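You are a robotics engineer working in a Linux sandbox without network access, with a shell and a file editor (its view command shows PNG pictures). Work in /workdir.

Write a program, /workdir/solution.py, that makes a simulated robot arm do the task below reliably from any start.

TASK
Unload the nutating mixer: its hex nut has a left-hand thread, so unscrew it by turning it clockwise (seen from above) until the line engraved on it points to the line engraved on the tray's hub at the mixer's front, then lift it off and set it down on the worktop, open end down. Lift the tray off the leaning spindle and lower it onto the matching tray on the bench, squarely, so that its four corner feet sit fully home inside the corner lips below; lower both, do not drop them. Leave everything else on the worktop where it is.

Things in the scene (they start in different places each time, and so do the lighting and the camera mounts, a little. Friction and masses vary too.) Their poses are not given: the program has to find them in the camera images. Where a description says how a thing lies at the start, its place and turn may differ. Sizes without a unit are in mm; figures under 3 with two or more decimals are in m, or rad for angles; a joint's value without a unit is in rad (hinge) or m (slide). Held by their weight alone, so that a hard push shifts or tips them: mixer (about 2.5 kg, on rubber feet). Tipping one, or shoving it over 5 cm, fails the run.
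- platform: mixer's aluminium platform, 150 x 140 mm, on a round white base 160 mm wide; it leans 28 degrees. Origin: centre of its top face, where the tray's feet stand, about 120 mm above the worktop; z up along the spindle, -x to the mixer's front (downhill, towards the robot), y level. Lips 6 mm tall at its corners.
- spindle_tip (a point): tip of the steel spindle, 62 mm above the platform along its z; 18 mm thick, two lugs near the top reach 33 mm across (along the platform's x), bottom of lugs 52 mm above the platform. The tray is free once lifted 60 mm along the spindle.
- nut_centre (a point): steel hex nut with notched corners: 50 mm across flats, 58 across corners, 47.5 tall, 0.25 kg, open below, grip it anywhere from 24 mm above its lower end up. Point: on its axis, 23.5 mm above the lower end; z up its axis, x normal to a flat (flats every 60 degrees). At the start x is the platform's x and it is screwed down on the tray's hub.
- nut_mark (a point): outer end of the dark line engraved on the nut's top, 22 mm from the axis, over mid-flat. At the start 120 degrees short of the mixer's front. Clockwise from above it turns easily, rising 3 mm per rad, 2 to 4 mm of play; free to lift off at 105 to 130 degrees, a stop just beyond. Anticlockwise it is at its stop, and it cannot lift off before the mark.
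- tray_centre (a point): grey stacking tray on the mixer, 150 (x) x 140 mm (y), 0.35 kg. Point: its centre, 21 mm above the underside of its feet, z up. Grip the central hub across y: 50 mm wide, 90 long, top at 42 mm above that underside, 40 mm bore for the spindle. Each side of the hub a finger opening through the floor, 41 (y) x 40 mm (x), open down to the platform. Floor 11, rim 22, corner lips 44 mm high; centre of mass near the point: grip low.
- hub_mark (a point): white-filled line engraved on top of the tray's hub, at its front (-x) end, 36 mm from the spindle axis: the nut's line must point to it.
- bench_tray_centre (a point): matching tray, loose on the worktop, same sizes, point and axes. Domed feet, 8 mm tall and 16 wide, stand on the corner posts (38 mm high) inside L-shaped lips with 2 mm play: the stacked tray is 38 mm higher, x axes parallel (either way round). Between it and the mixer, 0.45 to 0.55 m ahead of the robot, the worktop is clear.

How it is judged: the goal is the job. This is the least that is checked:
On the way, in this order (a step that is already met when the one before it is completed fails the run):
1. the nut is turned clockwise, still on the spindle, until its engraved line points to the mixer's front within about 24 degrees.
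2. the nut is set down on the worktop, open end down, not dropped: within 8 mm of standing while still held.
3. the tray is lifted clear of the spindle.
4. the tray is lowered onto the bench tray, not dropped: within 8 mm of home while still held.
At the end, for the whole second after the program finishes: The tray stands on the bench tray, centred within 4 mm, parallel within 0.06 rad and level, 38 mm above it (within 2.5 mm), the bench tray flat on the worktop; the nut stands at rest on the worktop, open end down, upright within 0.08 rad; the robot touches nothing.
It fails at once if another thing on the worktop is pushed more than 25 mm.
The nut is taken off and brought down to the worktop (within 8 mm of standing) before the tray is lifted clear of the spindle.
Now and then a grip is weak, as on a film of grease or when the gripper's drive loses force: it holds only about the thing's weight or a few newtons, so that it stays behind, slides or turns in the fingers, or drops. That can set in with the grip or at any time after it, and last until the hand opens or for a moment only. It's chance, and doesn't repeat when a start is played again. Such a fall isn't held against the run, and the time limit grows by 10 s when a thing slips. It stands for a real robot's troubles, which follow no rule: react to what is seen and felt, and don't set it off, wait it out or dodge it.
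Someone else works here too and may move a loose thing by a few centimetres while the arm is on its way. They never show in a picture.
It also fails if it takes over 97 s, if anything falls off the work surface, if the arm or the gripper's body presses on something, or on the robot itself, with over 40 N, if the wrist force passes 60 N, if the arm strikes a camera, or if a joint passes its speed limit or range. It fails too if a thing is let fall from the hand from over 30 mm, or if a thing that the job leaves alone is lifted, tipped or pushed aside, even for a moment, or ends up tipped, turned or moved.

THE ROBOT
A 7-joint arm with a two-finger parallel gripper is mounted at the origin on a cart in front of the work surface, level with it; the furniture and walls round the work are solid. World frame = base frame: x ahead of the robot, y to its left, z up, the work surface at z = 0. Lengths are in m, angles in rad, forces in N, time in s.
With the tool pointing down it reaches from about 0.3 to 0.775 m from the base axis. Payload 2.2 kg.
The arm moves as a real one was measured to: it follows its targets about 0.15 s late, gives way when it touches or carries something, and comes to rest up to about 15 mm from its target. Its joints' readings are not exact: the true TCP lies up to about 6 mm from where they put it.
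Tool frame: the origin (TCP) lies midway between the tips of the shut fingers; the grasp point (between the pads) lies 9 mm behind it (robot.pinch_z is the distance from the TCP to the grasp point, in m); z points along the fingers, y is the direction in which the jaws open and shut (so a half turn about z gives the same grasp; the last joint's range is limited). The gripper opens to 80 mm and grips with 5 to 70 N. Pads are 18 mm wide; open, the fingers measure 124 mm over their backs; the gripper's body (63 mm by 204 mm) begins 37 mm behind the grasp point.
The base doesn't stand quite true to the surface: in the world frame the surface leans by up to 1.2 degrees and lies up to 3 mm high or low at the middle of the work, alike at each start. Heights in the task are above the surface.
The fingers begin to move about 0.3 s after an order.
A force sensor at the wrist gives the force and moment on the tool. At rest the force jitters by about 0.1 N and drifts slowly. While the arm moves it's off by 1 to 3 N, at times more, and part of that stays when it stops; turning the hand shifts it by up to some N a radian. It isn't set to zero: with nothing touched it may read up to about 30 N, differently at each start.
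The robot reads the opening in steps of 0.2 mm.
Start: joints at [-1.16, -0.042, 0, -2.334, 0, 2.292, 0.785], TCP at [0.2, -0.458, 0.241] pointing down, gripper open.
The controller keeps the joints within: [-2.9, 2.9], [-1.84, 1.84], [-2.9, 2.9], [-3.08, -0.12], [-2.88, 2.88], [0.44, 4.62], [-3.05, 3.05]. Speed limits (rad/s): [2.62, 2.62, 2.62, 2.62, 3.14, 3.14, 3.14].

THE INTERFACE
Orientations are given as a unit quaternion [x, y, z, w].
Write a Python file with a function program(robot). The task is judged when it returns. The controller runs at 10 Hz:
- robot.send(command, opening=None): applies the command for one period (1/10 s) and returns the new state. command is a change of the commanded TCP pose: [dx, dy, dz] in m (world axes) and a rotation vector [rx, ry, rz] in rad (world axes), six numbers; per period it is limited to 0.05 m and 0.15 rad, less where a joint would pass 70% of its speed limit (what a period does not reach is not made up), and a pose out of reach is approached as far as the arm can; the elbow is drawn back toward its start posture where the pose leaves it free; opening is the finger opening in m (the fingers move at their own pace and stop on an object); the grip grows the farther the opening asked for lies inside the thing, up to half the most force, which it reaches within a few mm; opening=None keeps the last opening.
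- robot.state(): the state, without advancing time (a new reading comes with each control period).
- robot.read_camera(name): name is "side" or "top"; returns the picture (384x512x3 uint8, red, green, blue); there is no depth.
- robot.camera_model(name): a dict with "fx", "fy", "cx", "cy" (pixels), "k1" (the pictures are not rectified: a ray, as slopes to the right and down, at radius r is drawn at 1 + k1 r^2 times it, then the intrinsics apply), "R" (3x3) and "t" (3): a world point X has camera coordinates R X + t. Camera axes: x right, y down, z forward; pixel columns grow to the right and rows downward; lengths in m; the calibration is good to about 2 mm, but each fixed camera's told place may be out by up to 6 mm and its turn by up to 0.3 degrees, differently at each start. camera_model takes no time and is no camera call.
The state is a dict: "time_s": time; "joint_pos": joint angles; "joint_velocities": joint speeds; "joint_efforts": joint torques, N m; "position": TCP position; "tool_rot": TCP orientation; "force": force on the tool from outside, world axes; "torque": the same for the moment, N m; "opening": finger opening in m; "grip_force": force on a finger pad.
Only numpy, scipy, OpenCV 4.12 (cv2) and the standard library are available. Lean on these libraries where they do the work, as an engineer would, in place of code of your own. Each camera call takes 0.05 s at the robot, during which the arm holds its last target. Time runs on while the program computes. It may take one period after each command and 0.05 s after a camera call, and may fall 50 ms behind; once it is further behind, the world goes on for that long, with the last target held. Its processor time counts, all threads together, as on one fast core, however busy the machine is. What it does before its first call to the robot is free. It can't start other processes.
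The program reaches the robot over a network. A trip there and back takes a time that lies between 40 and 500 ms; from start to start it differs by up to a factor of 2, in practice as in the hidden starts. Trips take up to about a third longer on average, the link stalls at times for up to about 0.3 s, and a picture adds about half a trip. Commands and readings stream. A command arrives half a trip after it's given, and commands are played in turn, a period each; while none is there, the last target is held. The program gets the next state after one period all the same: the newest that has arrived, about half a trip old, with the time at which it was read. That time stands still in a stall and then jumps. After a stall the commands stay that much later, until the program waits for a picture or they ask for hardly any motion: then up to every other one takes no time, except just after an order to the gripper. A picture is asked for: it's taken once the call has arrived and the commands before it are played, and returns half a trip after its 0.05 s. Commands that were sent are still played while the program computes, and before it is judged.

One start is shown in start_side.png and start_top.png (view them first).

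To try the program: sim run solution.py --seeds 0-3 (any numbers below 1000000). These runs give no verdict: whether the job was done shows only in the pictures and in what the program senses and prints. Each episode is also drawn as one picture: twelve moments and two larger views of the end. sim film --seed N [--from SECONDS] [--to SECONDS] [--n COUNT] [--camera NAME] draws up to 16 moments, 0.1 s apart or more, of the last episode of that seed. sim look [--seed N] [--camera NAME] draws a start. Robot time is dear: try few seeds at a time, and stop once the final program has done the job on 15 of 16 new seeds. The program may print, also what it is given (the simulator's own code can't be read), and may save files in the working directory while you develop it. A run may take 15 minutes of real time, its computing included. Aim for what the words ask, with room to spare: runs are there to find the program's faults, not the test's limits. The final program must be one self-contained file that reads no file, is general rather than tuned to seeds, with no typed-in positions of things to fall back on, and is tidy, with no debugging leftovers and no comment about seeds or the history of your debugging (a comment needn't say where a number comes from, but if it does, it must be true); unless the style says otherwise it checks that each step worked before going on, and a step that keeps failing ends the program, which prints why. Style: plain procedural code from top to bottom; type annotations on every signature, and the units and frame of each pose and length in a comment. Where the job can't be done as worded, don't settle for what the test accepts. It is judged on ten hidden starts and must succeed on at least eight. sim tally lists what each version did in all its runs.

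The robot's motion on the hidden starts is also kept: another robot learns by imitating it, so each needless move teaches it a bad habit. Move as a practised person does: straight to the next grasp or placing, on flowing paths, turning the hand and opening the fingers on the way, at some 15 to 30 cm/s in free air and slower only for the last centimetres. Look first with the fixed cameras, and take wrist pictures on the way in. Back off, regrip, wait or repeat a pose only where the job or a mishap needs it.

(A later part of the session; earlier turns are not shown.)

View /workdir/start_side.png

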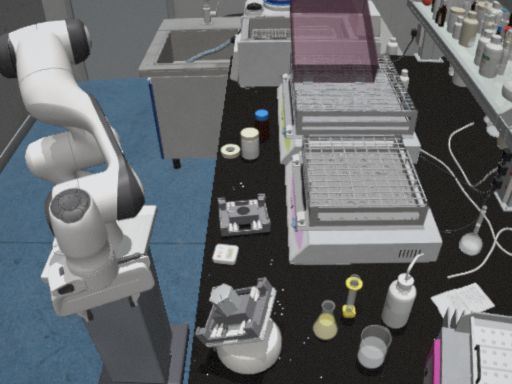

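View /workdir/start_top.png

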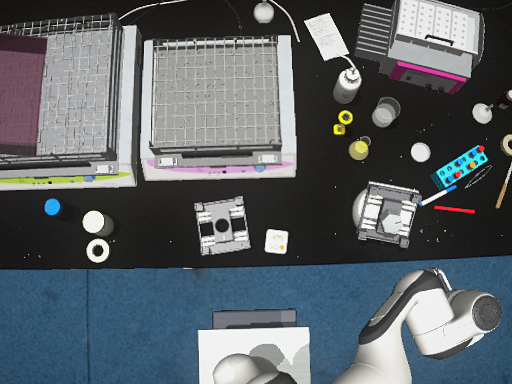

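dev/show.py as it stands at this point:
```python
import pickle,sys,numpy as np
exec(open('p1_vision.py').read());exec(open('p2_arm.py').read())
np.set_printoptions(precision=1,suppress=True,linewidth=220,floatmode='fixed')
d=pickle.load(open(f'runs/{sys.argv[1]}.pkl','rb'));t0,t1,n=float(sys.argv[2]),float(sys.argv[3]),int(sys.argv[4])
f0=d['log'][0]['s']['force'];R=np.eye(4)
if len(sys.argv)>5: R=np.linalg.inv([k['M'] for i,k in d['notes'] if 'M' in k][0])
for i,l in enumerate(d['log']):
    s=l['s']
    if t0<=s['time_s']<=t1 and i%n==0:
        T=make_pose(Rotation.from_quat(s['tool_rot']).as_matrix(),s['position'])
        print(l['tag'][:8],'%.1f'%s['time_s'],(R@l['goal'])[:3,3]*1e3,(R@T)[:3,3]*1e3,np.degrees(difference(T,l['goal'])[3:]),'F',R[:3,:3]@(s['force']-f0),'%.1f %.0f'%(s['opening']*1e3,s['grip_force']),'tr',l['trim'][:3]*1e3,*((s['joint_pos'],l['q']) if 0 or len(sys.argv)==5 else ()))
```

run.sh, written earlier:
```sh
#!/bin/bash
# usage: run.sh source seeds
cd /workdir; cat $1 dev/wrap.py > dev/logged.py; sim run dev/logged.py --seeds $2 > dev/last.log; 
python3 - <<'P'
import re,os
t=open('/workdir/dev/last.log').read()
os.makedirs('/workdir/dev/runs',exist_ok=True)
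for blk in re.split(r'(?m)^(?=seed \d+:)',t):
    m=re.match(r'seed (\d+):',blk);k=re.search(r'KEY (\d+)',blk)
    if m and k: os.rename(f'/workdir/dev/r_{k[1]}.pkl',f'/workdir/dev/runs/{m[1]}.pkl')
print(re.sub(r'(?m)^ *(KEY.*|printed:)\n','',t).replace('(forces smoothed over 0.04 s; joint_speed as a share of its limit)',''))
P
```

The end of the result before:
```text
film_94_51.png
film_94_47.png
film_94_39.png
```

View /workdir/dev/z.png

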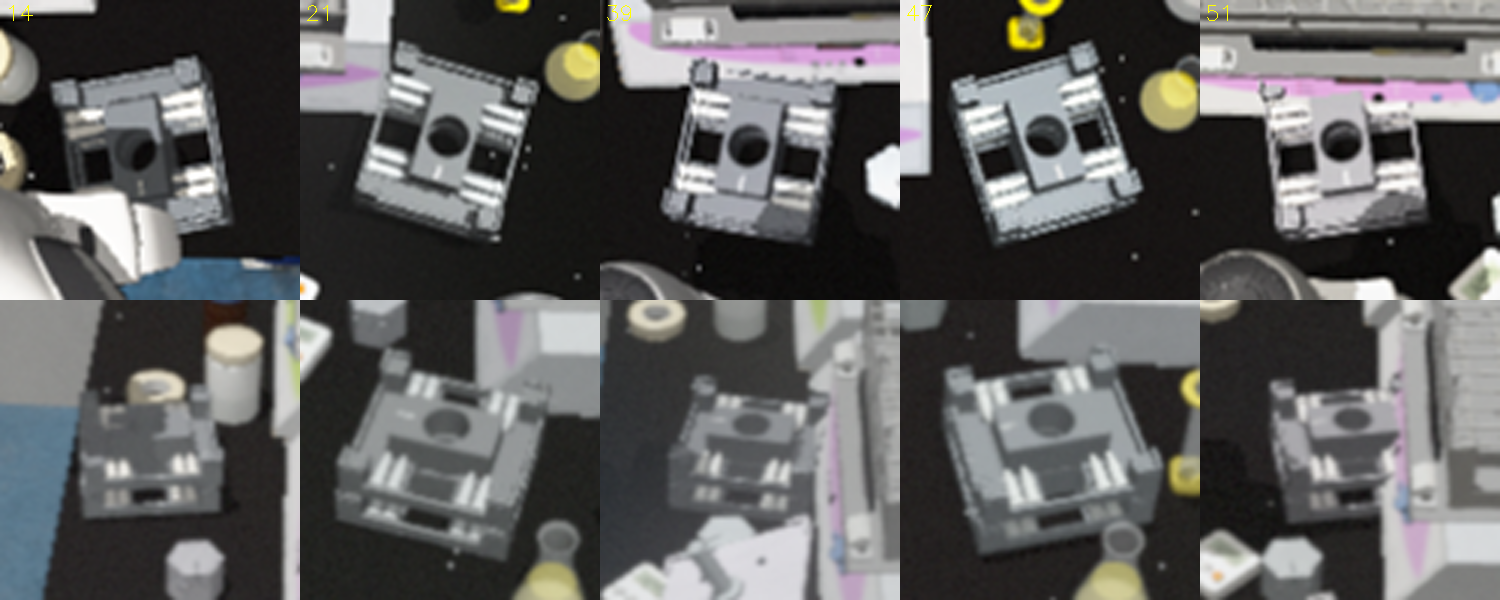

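```bash
cd /workdir/dev; cat > fault.sh <<'E'
#!/bin/bash
# fault.sh seeds 'tag' 'condition' steps opening
cd /workdir; cp solution.py dev/faulty.py; cat >> dev/faulty.py <<P

_F=dict(n=0,c=0)
def _fault(tag,arm,cmd,o):
    p=arm['state']['position']
    if tag=='$2': _F['c']+=1
    c=_F['c']
    if _F['n']==0 and tag=='$2' and ($3): _F['n']=1;print('FAULT',arm['state']['time_s'],np.array(p)*1e3)
    if 0<_F['n']<=$4:
        _F['n']+=1
        if o is not None and o>.06: _F['n']=999;return cmd,o
        return cmd,($5 if _F['n']<=$4 else SQUEEZE)
    return cmd,o
P
dev/run.sh dev/faulty.py $1 | grep -v drawn
E
chmod +x fault.sh
./fault.sh 22 carry_nut 'c==1' 14 0.054
./fault.sh 23 unscrew 'c==8' 10 0.058
./fault.sh 24 carry_nut 'c>15 and p[2]<.13' 3 0.056
./fault.sh 25 lift_tray 'c>20 and abs(p[1])<.05' 3 0.056
./fault.sh 26 lower_tray 'c==3' 3 0.056
```

```text
seed 22: ran (30.12 s, 1.06 s of it while the program computed)
  peaks : {'wrist_N': 5.86, 'joint_speed': 0.56}
    0.0 survey M [ 447.7 -308.6  114.8] B [530.2 256.1   6.7] 13 slope [ 2.  20.8] hem True
    FAULT 6.55 [ 421.4 -315.6  181.6]
    8.6 move lost its hold z over end 240.8 [ -54.1 -246.8] [-0.7  0.4 -0.3]
    Nut: the hand lost its hold.
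    10.8 find_nut_again 0.10471975511965978 None
    Nut: the hand missed its grip.
    17.2 find_nut_again 0.10471975511965978 None
    Nut: the hand missed its grip.
    22.7 find_nut_again 0.10471975511965978 None
    Nut: the hand missed its grip.
    28.1 find_nut_again 0.10471975511965978 None
    Stopped: the nut could not be set down.
1 run

seed 23: ran (37.38 s, 1.09 s of it while the program computed)
  peaks : {'wrist_N': 10.68, 'joint_speed': 0.56}; upsets: ['bench_tray was moved 27 mm at 2.4 s']
    0.0 survey M [437.6 185.9 125. ] B [ 496.5 -169.2   -2.2] -11 slope [-4.9 20.4] hem True
    FAULT 6.4083 [409.6 187.4 185.1]
    Nut: the hand lost its hold.
    Nut: the hand missed its grip.
    11.7 find_nut_again 1.0995574287564276 None
    21.7 move touched down z over end 36.9 [ 1.6 -2. ] [ 0.5 -0.8  4.7]
    26.0 calibrate [2.5 4.6 6.9]
    29.9 see_held_tray [  3.1  -0.6  -1.2   0.5 -22.9  10.3]
    33.0 move touched down z over end 28.2 [ 1.2 -0.6] [-1.5 -0.   4.5]
    35.4 is_home True [ 1.8  1.5 -0.1 12.8 -0.3  2.6]
    Done: the nut stands on the worktop and the tray sits home on the bench tray.
1 run

seed 24: ran (26.12 s, 0.81 s of it while the program computed)
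  peaks : {'wrist_N': 11.4, 'joint_speed': 0.53}; upsets: ['bench_tray was moved 35 mm at 9.2 s']
    0.0 survey M [ 497.8 -301.9  111.4] B [513.7 229.8   1.5] -16 slope [-7.5 19.1] hem True
    FAULT 9.3417 [484.9  16.8 127.1]
    10.0 move touched down z over end 41.2 [0.4 1.3] [-2.8  1.2 10.7]
    14.5 calibrate [14.5 -6.5 12.6]
    18.8 see_held_tray [-1.4  0.4 -0.7  0.3  2.1  4.5]
    21.7 move touched down z over end 25.1 [2.3 0.2] [-2.6 -0.7  4. ]
    24.1 is_home True [ 2.9  1.5 -0.6 14.8 -2.2  3.8]
    Done: the nut stands on the worktop and the tray sits home on the bench tray.
1 run

seed 25: ran (36.82 s, 2.56 s of it while the program computed)
  peaks : {'wrist_N': 11.32, 'joint_speed': 0.47}
    0.0 survey M [463.3 244.5 125.4] B [ 489.8 -232.9   -1.9] 12 slope [-4.2 14.8] hem True
    12.0 move touched down z over end 33.6 [ 0.4 -0.7] [-1.2 -0.9  4.4]
    16.4 calibrate [ 6.2 -2.7  4. ]
    FAULT 19.275 [448.1  33.1 228.3]
    20.1 move lost its hold z over end 34.5 [-4.3 73.2] [1.7 1.  0.6]
    Tray: the hand lost its hold.
    22.5 find_tray_again [458.4 -94.5  25.7] [ 15.8 -16.8   8.6]
    29.6 see_held_tray [  0.    0.    3.    0.4 -25.2  -1.8]
    32.5 move touched down z over end 28.0 [ 0.6 -2.1] [-2.5  0.1  4.4]
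    34.9 is_home True [ 0.8  0.9 -1.1  4.9  7.4 12.2]
    Done: the nut stands on the worktop and the tray sits home on the bench tray.
1 run

seed 26: ran (37.46 s, 2.54 s of it while the program computed)
  peaks : {'wrist_N': 11.63, 'joint_speed': 0.44}
    0.0 survey M [471.7 295.  124.9] B [ 430.6 -227.4   -4.7] -13 slope [-7.7 19.5] hem False
    12.2 move touched down z over end 35.3 [-0.1 -0.7] [-1.7 -0.2  4.2]
    16.6 calibrate [10.9 -5.2  4.8]
    21.0 see_held_tray [ -0.7   0.1  -5.    0.5 -18.1   5.6]
    FAULT 21.4583 [ 432.8 -236.9  126.1]
    22.3 move lost its hold z over end 60.4 [-2.5  0.6] [-0.6  0.7  0.5]
    Tray: the hand lost its hold.
    24.6 find_tray_again [ 429.8 -236.6   32.9] [-13.2   0.8   2.5]
    30.6 see_held_tray [  2.   -0.5   2.4   0.2 -20.5   0.3]
    33.4 move touched down z over end 27.8 [ 0.2 -1.4] [-1.2  0.5  5.7]
    35.6 is_home True [-1.2  1.4 -0.4 26.1 -4.7 -8.3]
    Done: the nut stands on the worktop and the tray sits home on the bench tray.
1 run
```

```bash
cd /workdir; sim film --seed 22 --from 7 --to 11.5 --n 12 --camera side; cd dev; python3 show.py 22 6.4 9 2 | cut -c1-150
```

```text
picture: /workdir/pics/part_0_22.png
unscrew 6.5 [ 418.4 -315.2  181.9] [ 421.4 -315.6  181.3] [-9.9 -1.4 17.6] F [-5.7  3.7  1.1] 50.0 35 tr [ 2.5 -1.2  1.3] [-0.6  0.1 -0.0 -2.5  1.0  2
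carry_nu 6.7 [ 418.4 -315.3  182.2] [ 421.5 -315.6  181.9] [-4.6 -0.7  7.6] F [-4.5  3.2  0.9] 50.0 35 tr [ 2.5 -1.2  1.3] [-0.6  0.1 -0.0 -2.5  1.0  
carry_nu 6.8 [ 417.5 -315.4  183.8] [ 421.5 -315.7  182.2] [-1.7 -0.4  2.2] F [-4.4  2.3 -0.8] 50.0 35 tr [ 2.0 -1.1  1.2] [-0.6  0.1 -0.0 -2.5  1.0  
carry_nu 7.0 [ 415.5 -315.6  187.6] [ 421.5 -315.7  182.2] [-1.0 -0.3  0.8] F [-4.0  3.4 -0.4] 50.0 35 tr [ 1.1 -1.0  1.0] [-0.6  0.1 -0.0 -2.5  1.0  
carry_nu 7.2 [ 411.7 -316.1  194.7] [ 420.7 -316.8  182.3] [-0.9 -0.2  0.4] F [-0.6  0.0 -1.5] 53.6 1 tr [ 0.3 -0.8  1.0] [-0.6  0.1 -0.0 -2.5  1.0  2
carry_nu 7.5 [ 406.5 -314.8  211.4] [ 419.1 -319.2  183.9] [-0.9 -0.2 -0.3] F [-0.6 -0.0 -2.2] 54.1 1 tr [-0.3 -0.2  0.9] [-0.6  0.1 -0.0 -2.5  1.0  2
carry_nu 7.7 [ 407.3 -296.9  230.4] [ 415.9 -320.8  190.4] [ 0.1 -0.9 -5.2] F [-0.8  0.9 -2.7] 54.1 1 tr [-0.7  0.9  0.9] [-0.7  0.0 -0.0 -2.5  0.9  2
carry_nu 7.8 [ 416.5 -254.5  237.8] [ 411.7 -319.6  206.0] [  3.2  -2.8 -15.6] F [-0.9 -0.7 -1.2] 54.1 1 tr [-0.7  0.9  0.9] [-0.7 -0.0 -0.0 -2.5  0.9
carry_nu 8.1 [ 428.6 -202.1  237.8] [ 411.2 -302.8  227.9] [  6.7  -4.6 -24.7] F [-1.1  0.3  2.7] 54.1 0 tr [-0.7  0.9  0.9] [-0.7 -0.1 -0.0 -2.5  0.8
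carry_nu 8.2 [ 440.5 -150.4  234.4] [ 416.9 -262.3  237.6] [  8.0  -4.8 -28.8] F [0.4 0.8 2.7] 54.1 0 tr [-0.7  0.9  0.9] [-0.6 -0.1  0.0 -2.5  0.7  2
carry_nu 8.4 [ 451.7 -101.8  219.6] [ 429.4 -209.0  237.0] [  7.9  -4.6 -29.0] F [-0.0  0.9 -0.7] 52.4 0 tr [-0.7  0.9  0.9] [-0.6 -0.2  0.1 -2.6  0.6
let_go 8.7 [457.1 -78.7 207.7] [ 441.7 -157.7  234.5] [  5.8  -3.6 -22.0] F [1.6 3.3 1.3] 40.5 0 tr [-0.7  0.9  0.9] [-0.5 -0.2  0.1 -2.6  0.5  2.5  0
let_go 8.8 [457.1 -78.7 207.7] [ 450.7 -108.8  224.4] [ 2.4 -1.7 -9.6] F [ 1.5 -0.5  3.5] 40.1 0 tr [-0.7  0.9  0.9] [-0.4 -0.2  0.2 -2.6  0.4  2.5  0
```

View /workdir/pics/part_0_22.png

```bash
cd /workdir/dev; python3 - <<'E'
import pickle,cv2,numpy as np
d=pickle.load(open('runs/22.pkl','rb'));cv2.imwrite('z.png',cv2.resize(np.hstack([d['pics'][2][2],d['pics'][3][2]])[:,:,::-1],None,fx=1.6,fy=1.6,interpolation=cv2.INTER_CUBIC))
E
```

View /workdir/dev/z.png

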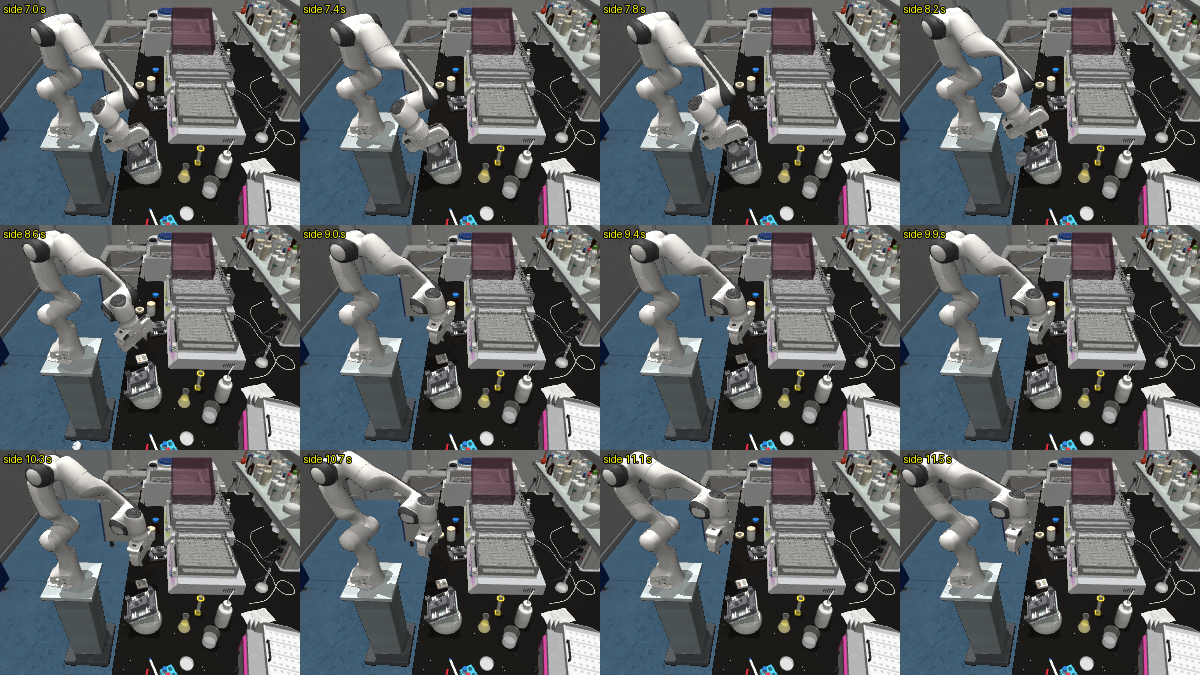

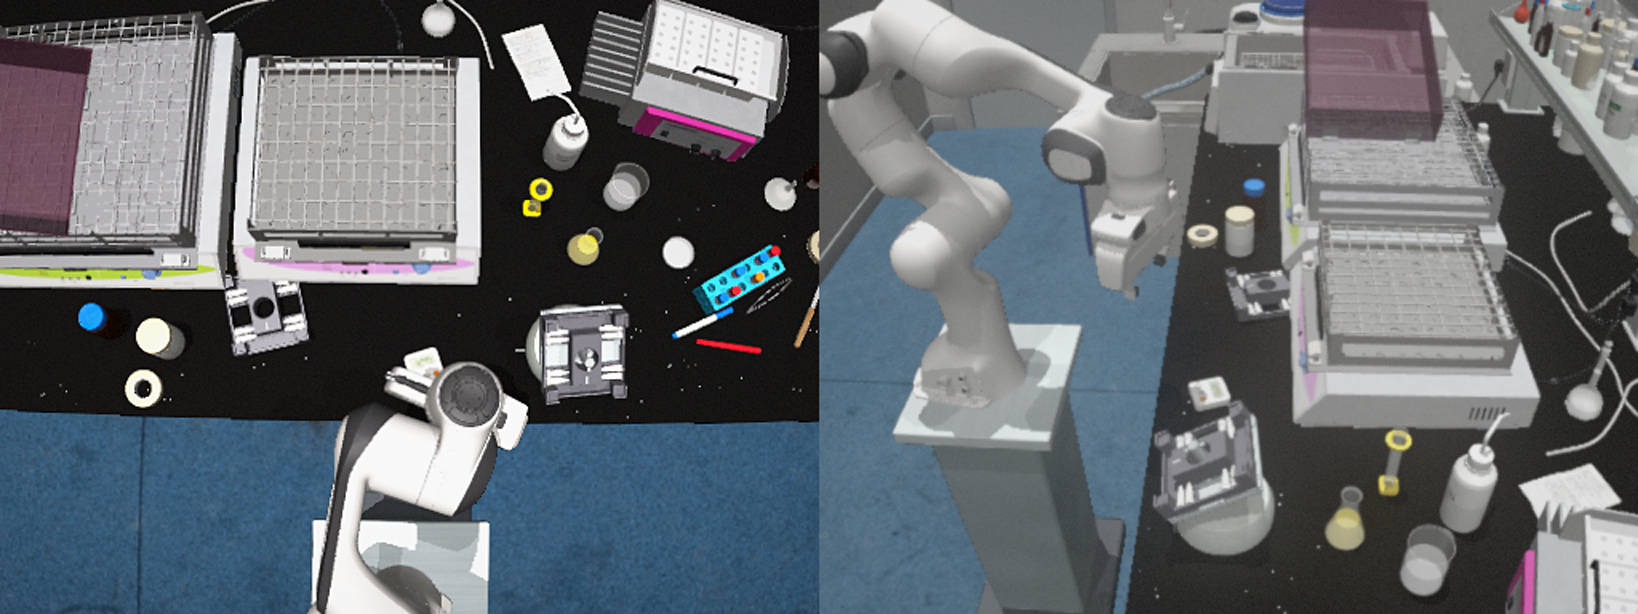

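```bash
cd /workdir/dev; python3 show.py 2 15.5 22 1 | cut -c1-135; python3 - <<'E'
import pickle,glob,numpy as np
for f in sorted(glob.glob('runs/*.pkl')):
    d=pickle.load(open(f,'rb'))
    g=[(l['s']['grip_force'],l['s']['opening']) for l in d['log'] if l.get('load',0)>0]
    if g: g=np.array(g);print(f,len(g),g[:,0].min().round(1),g[:,0].max().round(1),(g[:,0]<30).sum(),g[:,1].min().round(4),g[:,1].max().round(4))
E
```

```text
reach_fo 15.5 [459.1 305.3 153.0] [448.6 305.6 164.9] [-0.1  0.7  0.1] F [-0.2 -0.4 -0.2] 70.0 0 tr [0.8 0.7 1.0] [ 0.4  0.2  0.3 -2.4 
reach_fo 15.6 [460.9 304.8 149.4] [452.2 305.0 159.2] [-0.1  0.6  0.1] F [ 0.2 -1.0  0.4] 70.0 0 tr [1.3 0.9 1.2] [ 0.4  0.2  0.2 -2.4 
reach_fo 15.7 [462.1 304.6 147.2] [455.1 304.6 154.9] [-0.1  0.5  0.0] F [ 0.7  0.2 -0.0] 70.0 0 tr [1.7 1.0 1.4] [ 0.4  0.2  0.2 -2.4 
reach_fo 15.8 [462.6 304.5 146.1] [457.6 304.2 151.6] [-0.2  0.4 -0.0] F [-0.2  0.6  0.4] 70.0 0 tr [2.0 1.2 1.6] [ 0.4  0.2  0.2 -2.4 
reach_fo 15.9 [462.8 304.4 145.8] [459.7 303.8 149.2] [-0.2  0.3 -0.1] F [0.1 1.2 0.0] 70.0 0 tr [2.3 1.3 1.7] [ 0.4  0.2  0.2 -2.3 -1.
start_cl 16.0 [462.8 304.4 145.8] [461.1 303.5 147.7] [-0.2  0.2 -0.2] F [ 0.1 -0.5  0.5] 70.0 0 tr [2.4 1.5 1.7] [ 0.4  0.2  0.2 -2.3 
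finish_c 16.4 [462.8 304.4 145.8] [462.5 303.7 147.5] [-0.3  0.1 -0.1] F [0.1 0.0 0.1] 60.8 0 tr [2.4 1.5 1.7] [ 0.5  0.2  0.1 -2.3 -1.
finish_c 16.5 [462.8 304.4 145.8] [462.7 303.5 147.4] [-0.3  0.1 -0.1] F [-0.7 -1.3  0.6] 51.1 1 tr [2.4 1.5 1.7] [ 0.5  0.2  0.1 -2.3 
finish_c 16.6 [462.8 304.4 145.8] [462.8 303.5 147.4] [-0.3  0.0 -0.1] F [-1.3 -0.6  1.4] 49.8 35 tr [2.4 1.5 1.7] [ 0.5  0.2  0.1 -2.3
finish_c 16.7 [462.8 304.4 145.8] [462.8 303.6 147.4] [-0.4 -0.0 -0.1] F [-2.8 -1.8  3.6] 49.8 35 tr [2.4 1.5 1.7] [ 0.5  0.2  0.1 -2.3
lift_tra 16.8 [462.7 304.4 146.0] [462.9 303.6 147.4] [-0.4 -0.1 -0.0] F [-1.4 -1.4  0.6] 50.0 12 tr [2.4 1.6 1.6] [ 0.5  0.2  0.1 -2.3
lift_tra 17.0 [462.5 304.5 146.6] [463.0 303.6 147.3] [-0.5 -0.2  0.0] F [-1.0 -1.5  0.7] 50.0 11 tr [2.4 1.7 1.3] [ 0.5  0.2  0.1 -2.3
lift_tra 17.1 [462.1 304.5 147.8] [463.1 303.6 147.3] [-0.5 -0.2  0.1] F [-1.5 -1.7  0.5] 50.0 11 tr [2.4 1.8 1.1] [ 0.5  0.2  0.1 -2.3
lift_tra 17.2 [461.4 304.5 149.5] [463.5 303.7 147.5] [-0.4 -0.2  0.1] F [-2.3 -3.0 -0.3] 50.0 11 tr [2.3 1.9 1.0] [ 0.5  0.2  0.1 -2.3
lift_tra 17.3 [460.6 304.6 151.7] [464.1 303.5 147.7] [-0.3 -0.3  0.1] F [-1.7 -2.6 -0.4] 50.0 11 tr [2.2 2.0 0.8] [ 0.5  0.2  0.1 -2.3
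lift_tra 17.4 [459.8 304.6 154.0] [464.3 303.5 147.8] [-0.3 -0.4  0.1] F [-1.7 -2.5 -0.8] 50.0 11 tr [1.9 2.2 0.7] [ 0.5  0.2  0.1 -2.3
lift_tra 17.5 [459.0 304.7 156.4] [464.3 303.6 148.2] [-0.3 -0.4 -0.0] F [-1.2 -3.0 -1.6] 50.0 11 tr [1.6 2.3 0.6] [ 0.5  0.2  0.1 -2.3
lift_tra 17.6 [457.8 304.8 159.3] [464.7 303.6 149.3] [-0.2 -0.4 -0.2] F [-0.3 -3.2 -1.1] 50.0 11 tr [1.3 2.4 0.5] [ 0.5  0.2  0.1 -2.3
lift_tra 17.7 [456.0 305.1 163.3] [465.1 303.5 151.0] [-0.1 -0.5 -0.3] F [-0.7 -3.4 -1.1] 50.0 11 tr [0.9 2.6 0.4] [ 0.5  0.2  0.0 -2.3
lift_tra 17.8 [453.3 305.7 168.9] [464.8 303.6 153.2] [ 0.0 -0.5 -0.4] F [-0.9 -3.7 -1.2] 50.0 11 tr [0.4 2.7 0.2] [ 0.6  0.2  0.0 -2.3
lift_tra 17.9 [449.7 306.4 176.2] [463.7 303.9 155.7] [ 0.1 -0.4 -0.3] F [-0.7 -3.9 -1.3] 50.0 11 tr [-0.2  2.8 -0.0] [ 0.6  0.2  0.0 -
lift_tra 18.0 [445.5 307.4 184.5] [462.2 304.3 158.9] [ 0.3 -0.3 -0.3] F [-0.8 -4.0 -0.8] 50.0 11 tr [-0.7  3.0 -0.2] [ 0.6  0.2  0.0 -
lift_tra 18.1 [441.0 308.4 193.4] [459.9 304.9 163.1] [ 0.5 -0.3 -0.2] F [-0.3 -4.2 -1.0] 49.8 11 tr [-1.2  3.0 -0.4] [ 0.6  0.2  0.0 -
lift_tra 18.2 [437.0 309.3 202.8] [456.6 305.4 168.8] [ 0.7 -0.2 -0.2] F [-0.7 -7.1  0.1] 46.0 4 tr [-1.7  3.0 -0.6] [ 0.6  0.2  0.0 -2
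lift_tra 18.3 [433.8 309.5 212.7] [452.5 307.8 177.2] [ 1.0 -0.3 -0.1] F [ 0.5  0.4 -0.0] 40.7 0 tr [-2.1  3.1 -0.8] [ 0.6  0.1  0.0 -2
let_go 18.4 [452.5 307.8 177.2] [448.0 313.9 188.3] [ 1.5 -0.5  0.2] F [ 0.1 -1.3 -0.6] 40.1 0 tr [-2.1  3.1 -0.8] [ 0.6  0.1  0.0 -2.4
let_go 18.5 [452.5 307.8 177.2] [443.3 316.2 198.2] [ 1.4 -0.6  0.3] F [ 0.5  1.2 -1.0] 40.1 0 tr [-2.1  3.1 -0.8] [ 0.6  0.1  0.0 -2.4
let_go 18.6 [452.5 307.8 177.2] [439.5 316.7 207.4] [ 1.4 -0.7  0.4] F [-0.8 -0.4  0.9] 40.1 0 tr [-2.1  3.1 -0.8] [ 0.6  0.0  0.0 -2.4
let_go 18.7 [452.5 307.8 177.2] [438.5 318.1 203.6] [ 1.3 -0.7  1.0] F [0.6 0.7 4.6] 40.1 0 tr [-2.1  3.1 -0.8] [ 0.6  0.1  0.0 -2.4 -0
let_go 18.8 [452.5 307.8 177.2] [439.7 312.1 183.9] [0.4 0.4 0.5] F [ 0.4  1.3 -0.7] 40.1 0 tr [-2.1  3.1 -0.8] [ 0.6  0.1  0.0 -2.4 -0
let_go 18.9 [452.5 307.8 177.2] [444.5 307.3 171.9] [-0.1  1.2  0.0] F [ 1.0 -0.6 -2.7] 46.9 0 tr [-2.1  3.1 -0.8] [ 0.6  0.1  0.0 -2.4
let_go 19.0 [452.5 307.8 177.2] [447.5 307.9 170.5] [-0.1  1.2 -0.1] F [ 0.6  0.3 -1.3] 54.1 0 tr [-2.1  3.1 -0.8] [ 0.6  0.1  0.0 -2.4
let_go 19.0 [452.5 307.8 177.2] [447.5 307.9 170.5] [-0.1  1.2 -0.1] F [ 0.6  0.3 -1.3] 54.1 0 tr [-2.1  3.1 -0.8] [ 0.6  0.1  0.0 -2.4
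let_go 19.2 [452.5 307.8 177.2] [449.9 309.9 173.0] [ 0.1  0.9 -0.1] F [-0.3  0.0 -0.2] 69.5 0 tr [-2.1  3.1 -0.8] [ 0.6  0.1  0.0 -2.4
reach_fo 19.3 [452.7 307.7 176.7] [449.7 310.2 173.0] [ 0.1  0.9 -0.0] F [-0.1 -0.0 -0.0] 70.0 0 tr [-1.7  2.8 -0.2] [ 0.6  0.1  0.0 -2
reach_fo 19.4 [453.1 307.6 175.3] [449.5 310.5 173.0] [0.1 0.9 0.0] F [-0.0  0.2 -0.4] 70.0 0 tr [-1.3  2.4  0.4] [ 0.6  0.1 -0.0 -2.4 
reach_fo 19.5 [454.1 307.3 172.5] [449.4 310.6 173.0] [0.1 0.9 0.0] F [-0.1  0.1 -0.3] 70.0 0 tr [-0.9  2.0  1.0] [ 0.6  0.1 -0.0 -2.4 
reach_fo 19.6 [455.5 306.8 168.2] [449.6 310.4 173.0] [0.1 0.8 0.0] F [-0.4 -0.1 -0.4] 70.0 0 tr [-0.4  1.6  1.5] [ 0.6  0.1 -0.0 -2.4 
reach_fo 19.7 [457.1 306.3 163.0] [450.1 309.8 173.1] [-0.0  0.7  0.1] F [-0.3 -0.3 -0.4] 70.0 0 tr [0.1 1.3 1.8] [ 0.6  0.1 -0.0 -2.4 
reach_fo 19.8 [458.9 305.7 157.6] [451.1 309.1 173.4] [-0.1  0.4  0.2] F [-0.1  0.2  0.3] 70.0 0 tr [0.6 0.9 2.0] [ 0.6  0.1 -0.0 -2.4 
reach_fo 19.9 [460.5 305.2 152.8] [452.0 308.4 172.4] [-0.1  0.1  0.2] F [-1.0  0.5  0.2] 70.0 0 tr [0.9 0.7 2.2] [ 0.7  0.1 -0.0 -2.4 
reach_fo 20.0 [461.6 304.8 149.2] [452.8 307.2 168.7] [-0.0  0.0  0.3] F [-0.4 -0.8  0.2] 70.0 0 tr [1.1 0.6 2.3] [ 0.7  0.2 -0.0 -2.4 
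reach_fo 20.1 [462.4 304.6 147.0] [453.8 305.6 162.9] [0.0 0.0 0.3] F [-0.4  0.5 -0.0] 70.0 0 tr [1.5 0.5 2.4] [ 0.7  0.2 -0.0 -2.4 -0.
reach_fo 20.2 [462.7 304.5 146.1] [455.6 304.3 157.2] [0.0 0.0 0.2] F [0.2 0.2 0.1] 70.0 0 tr [1.9 0.6 2.5] [ 0.7  0.2 -0.1 -2.4 -1.0  
reach_fo 20.3 [462.8 304.4 145.8] [457.8 303.5 152.7] [0.0 0.0 0.2] F [-0.1 -0.6 -0.4] 70.0 0 tr [2.3 0.8 2.6] [ 0.7  0.2 -0.1 -2.4 -1.
start_cl 20.4 [462.8 304.4 145.8] [459.7 303.0 149.6] [-0.0 -0.0  0.1] F [ 0.3  0.2 -0.7] 70.0 0 tr [2.7 1.1 2.7] [ 0.7  0.2 -0.1 -2.4 
finish_c 20.9 [462.8 304.4 145.8] [462.6 303.1 148.4] [-0.1 -0.2 -0.1] F [-0.1 -0.1 -0.1] 60.8 0 tr [2.7 1.1 2.7] [ 0.7  0.2 -0.1 -2.4 
finish_c 21.0 [462.8 304.4 145.8] [462.7 303.1 148.4] [-0.1 -0.2 -0.1] F [-1.7 -2.5  0.8] 51.1 1 tr [2.7 1.1 2.7] [ 0.7  0.2 -0.1 -2.4 
finish_c 21.1 [462.8 304.4 145.8] [462.7 303.2 148.4] [-0.1 -0.2 -0.1] F [-0.5  0.3 -0.1] 49.8 35 tr [2.7 1.1 2.7] [ 0.7  0.2 -0.1 -2.4
finish_c 21.2 [462.8 304.4 145.8] [462.7 303.1 148.4] [-0.1 -0.2 -0.0] F [-0.5  0.6 -0.0] 49.8 35 tr [2.7 1.1 2.7] [ 0.7  0.2 -0.1 -2.4
lift_tra 21.3 [462.7 304.4 146.0] [462.7 303.2 148.4] [-0.2 -0.2 -0.0] F [-0.3  0.5  0.1] 49.8 35 tr [2.7 1.3 2.4] [ 0.7  0.2 -0.1 -2.4
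lift_tra 21.4 [462.5 304.4 146.6] [462.7 303.3 148.5] [-0.2 -0.2 -0.0] F [-0.1  0.0 -0.7] 49.8 35 tr [2.7 1.5 2.0] [ 0.7  0.2 -0.1 -2.4
lift_tra 21.5 [462.1 304.4 147.8] [462.8 303.4 148.6] [-0.1 -0.3  0.0] F [-0.3 -0.4 -2.6] 49.8 35 tr [2.7 1.6 1.6] [ 0.7  0.2 -0.1 -2.4
lift_tra 21.6 [461.5 304.4 149.6] [462.8 303.5 148.7] [-0.1 -0.3  0.0] F [-0.3 -0.1 -3.2] 49.8 35 tr [2.7 1.8 1.3] [ 0.7  0.2 -0.1 -2.4
lift_tra 21.7 [460.7 304.4 151.7] [462.9 303.5 148.7] [-0.1 -0.3  0.0] F [-0.3 -0.2 -3.1] 49.8 35 tr [2.6 1.9 1.0] [ 0.7  0.2 -0.1 -2.4
lift_tra 21.8 [459.9 304.4 154.1] [462.9 303.4 148.7] [-0.2 -0.3  0.0] F [-0.0 -0.1 -3.5] 49.8 35 tr [2.5 2.0 0.9] [ 0.7  0.2 -0.1 -2.4
lift_tra 21.9 [459.1 304.4 156.5] [462.8 303.6 148.7] [-0.1 -0.3 -0.1] F [ 0.4 -0.7 -3.6] 49.8 35 tr [2.4 2.2 0.8] [ 0.7  0.2 -0.1 -2.4
runs/0.pkl 122 34.8 34.9 0 0.0498 0.0498
runs/1.pkl 132 34.7 35.0 0 0.0498 0.0502
runs/10.pkl 131 34.6 35.0 0 0.0498 0.0505
runs/11.pkl 123 34.7 35.0 0 0.0498 0.0498
runs/12.pkl 131 34.5 34.9 0 0.0498 0.05
runs/13.pkl 128 34.5 35.0 0 0.0498 0.05
runs/14.pkl 125 34.5 34.9 0 0.0498 0.05
runs/15.pkl 151 34.7 34.9 0 0.0498 0.0498
runs/16.pkl 201 34.8 35.1 0 0.0498 0.0498
runs/17.pkl 125 17.6 35.0 2 0.0498 0.05
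runs/18.pkl 145 34.4 34.8 0 0.0498 0.0502
runs/19.pkl 135 24.5 35.0 1 0.0498 0.05
runs/2.pkl 144 0.0 35.0 15 0.0407 0.0507
runs/21.pkl 131 34.8 34.9 0 0.0498 0.0498
runs/22.pkl 42 0.0 34.8 15 0.0439 0.0541
runs/23.pkl 129 0.5 35.0 1 0.0498 0.0551
runs/24.pkl 123 0.0 34.9 2 0.0498 0.0558
runs/25.pkl 141 0.0 35.0 5 0.0418 0.0558
runs/26.pkl 147 0.0 35.0 5 0.0416 0.0558
runs/27.pkl 126 34.9 35.3 0 0.0498 0.0498
runs/3.pkl 137 34.8 35.0 0 0.0498 0.0498
runs/39.pkl 123 34.8 35.0 0 0.0498 0.0498
runs/4.pkl 124 34.8 34.9 0 0.0498 0.0498
runs/47.pkl 157 34.4 35.0 0 0.0498 0.0505
runs/5.pkl 134 34.9 35.0 0 0.0498 0.0498
runs/51.pkl 137 34.2 34.9 0 0.0498 0.0502
runs/6.pkl 122 34.7 35.1 0 0.0498 0.0498
runs/7.pkl 141 34.5 34.9 0 0.0498 0.05
runs/8.pkl 130 34.9 35.0 0 0.0498 0.0498
runs/9.pkl 132 34.8 35.0 0 0.0498 0.0498
```

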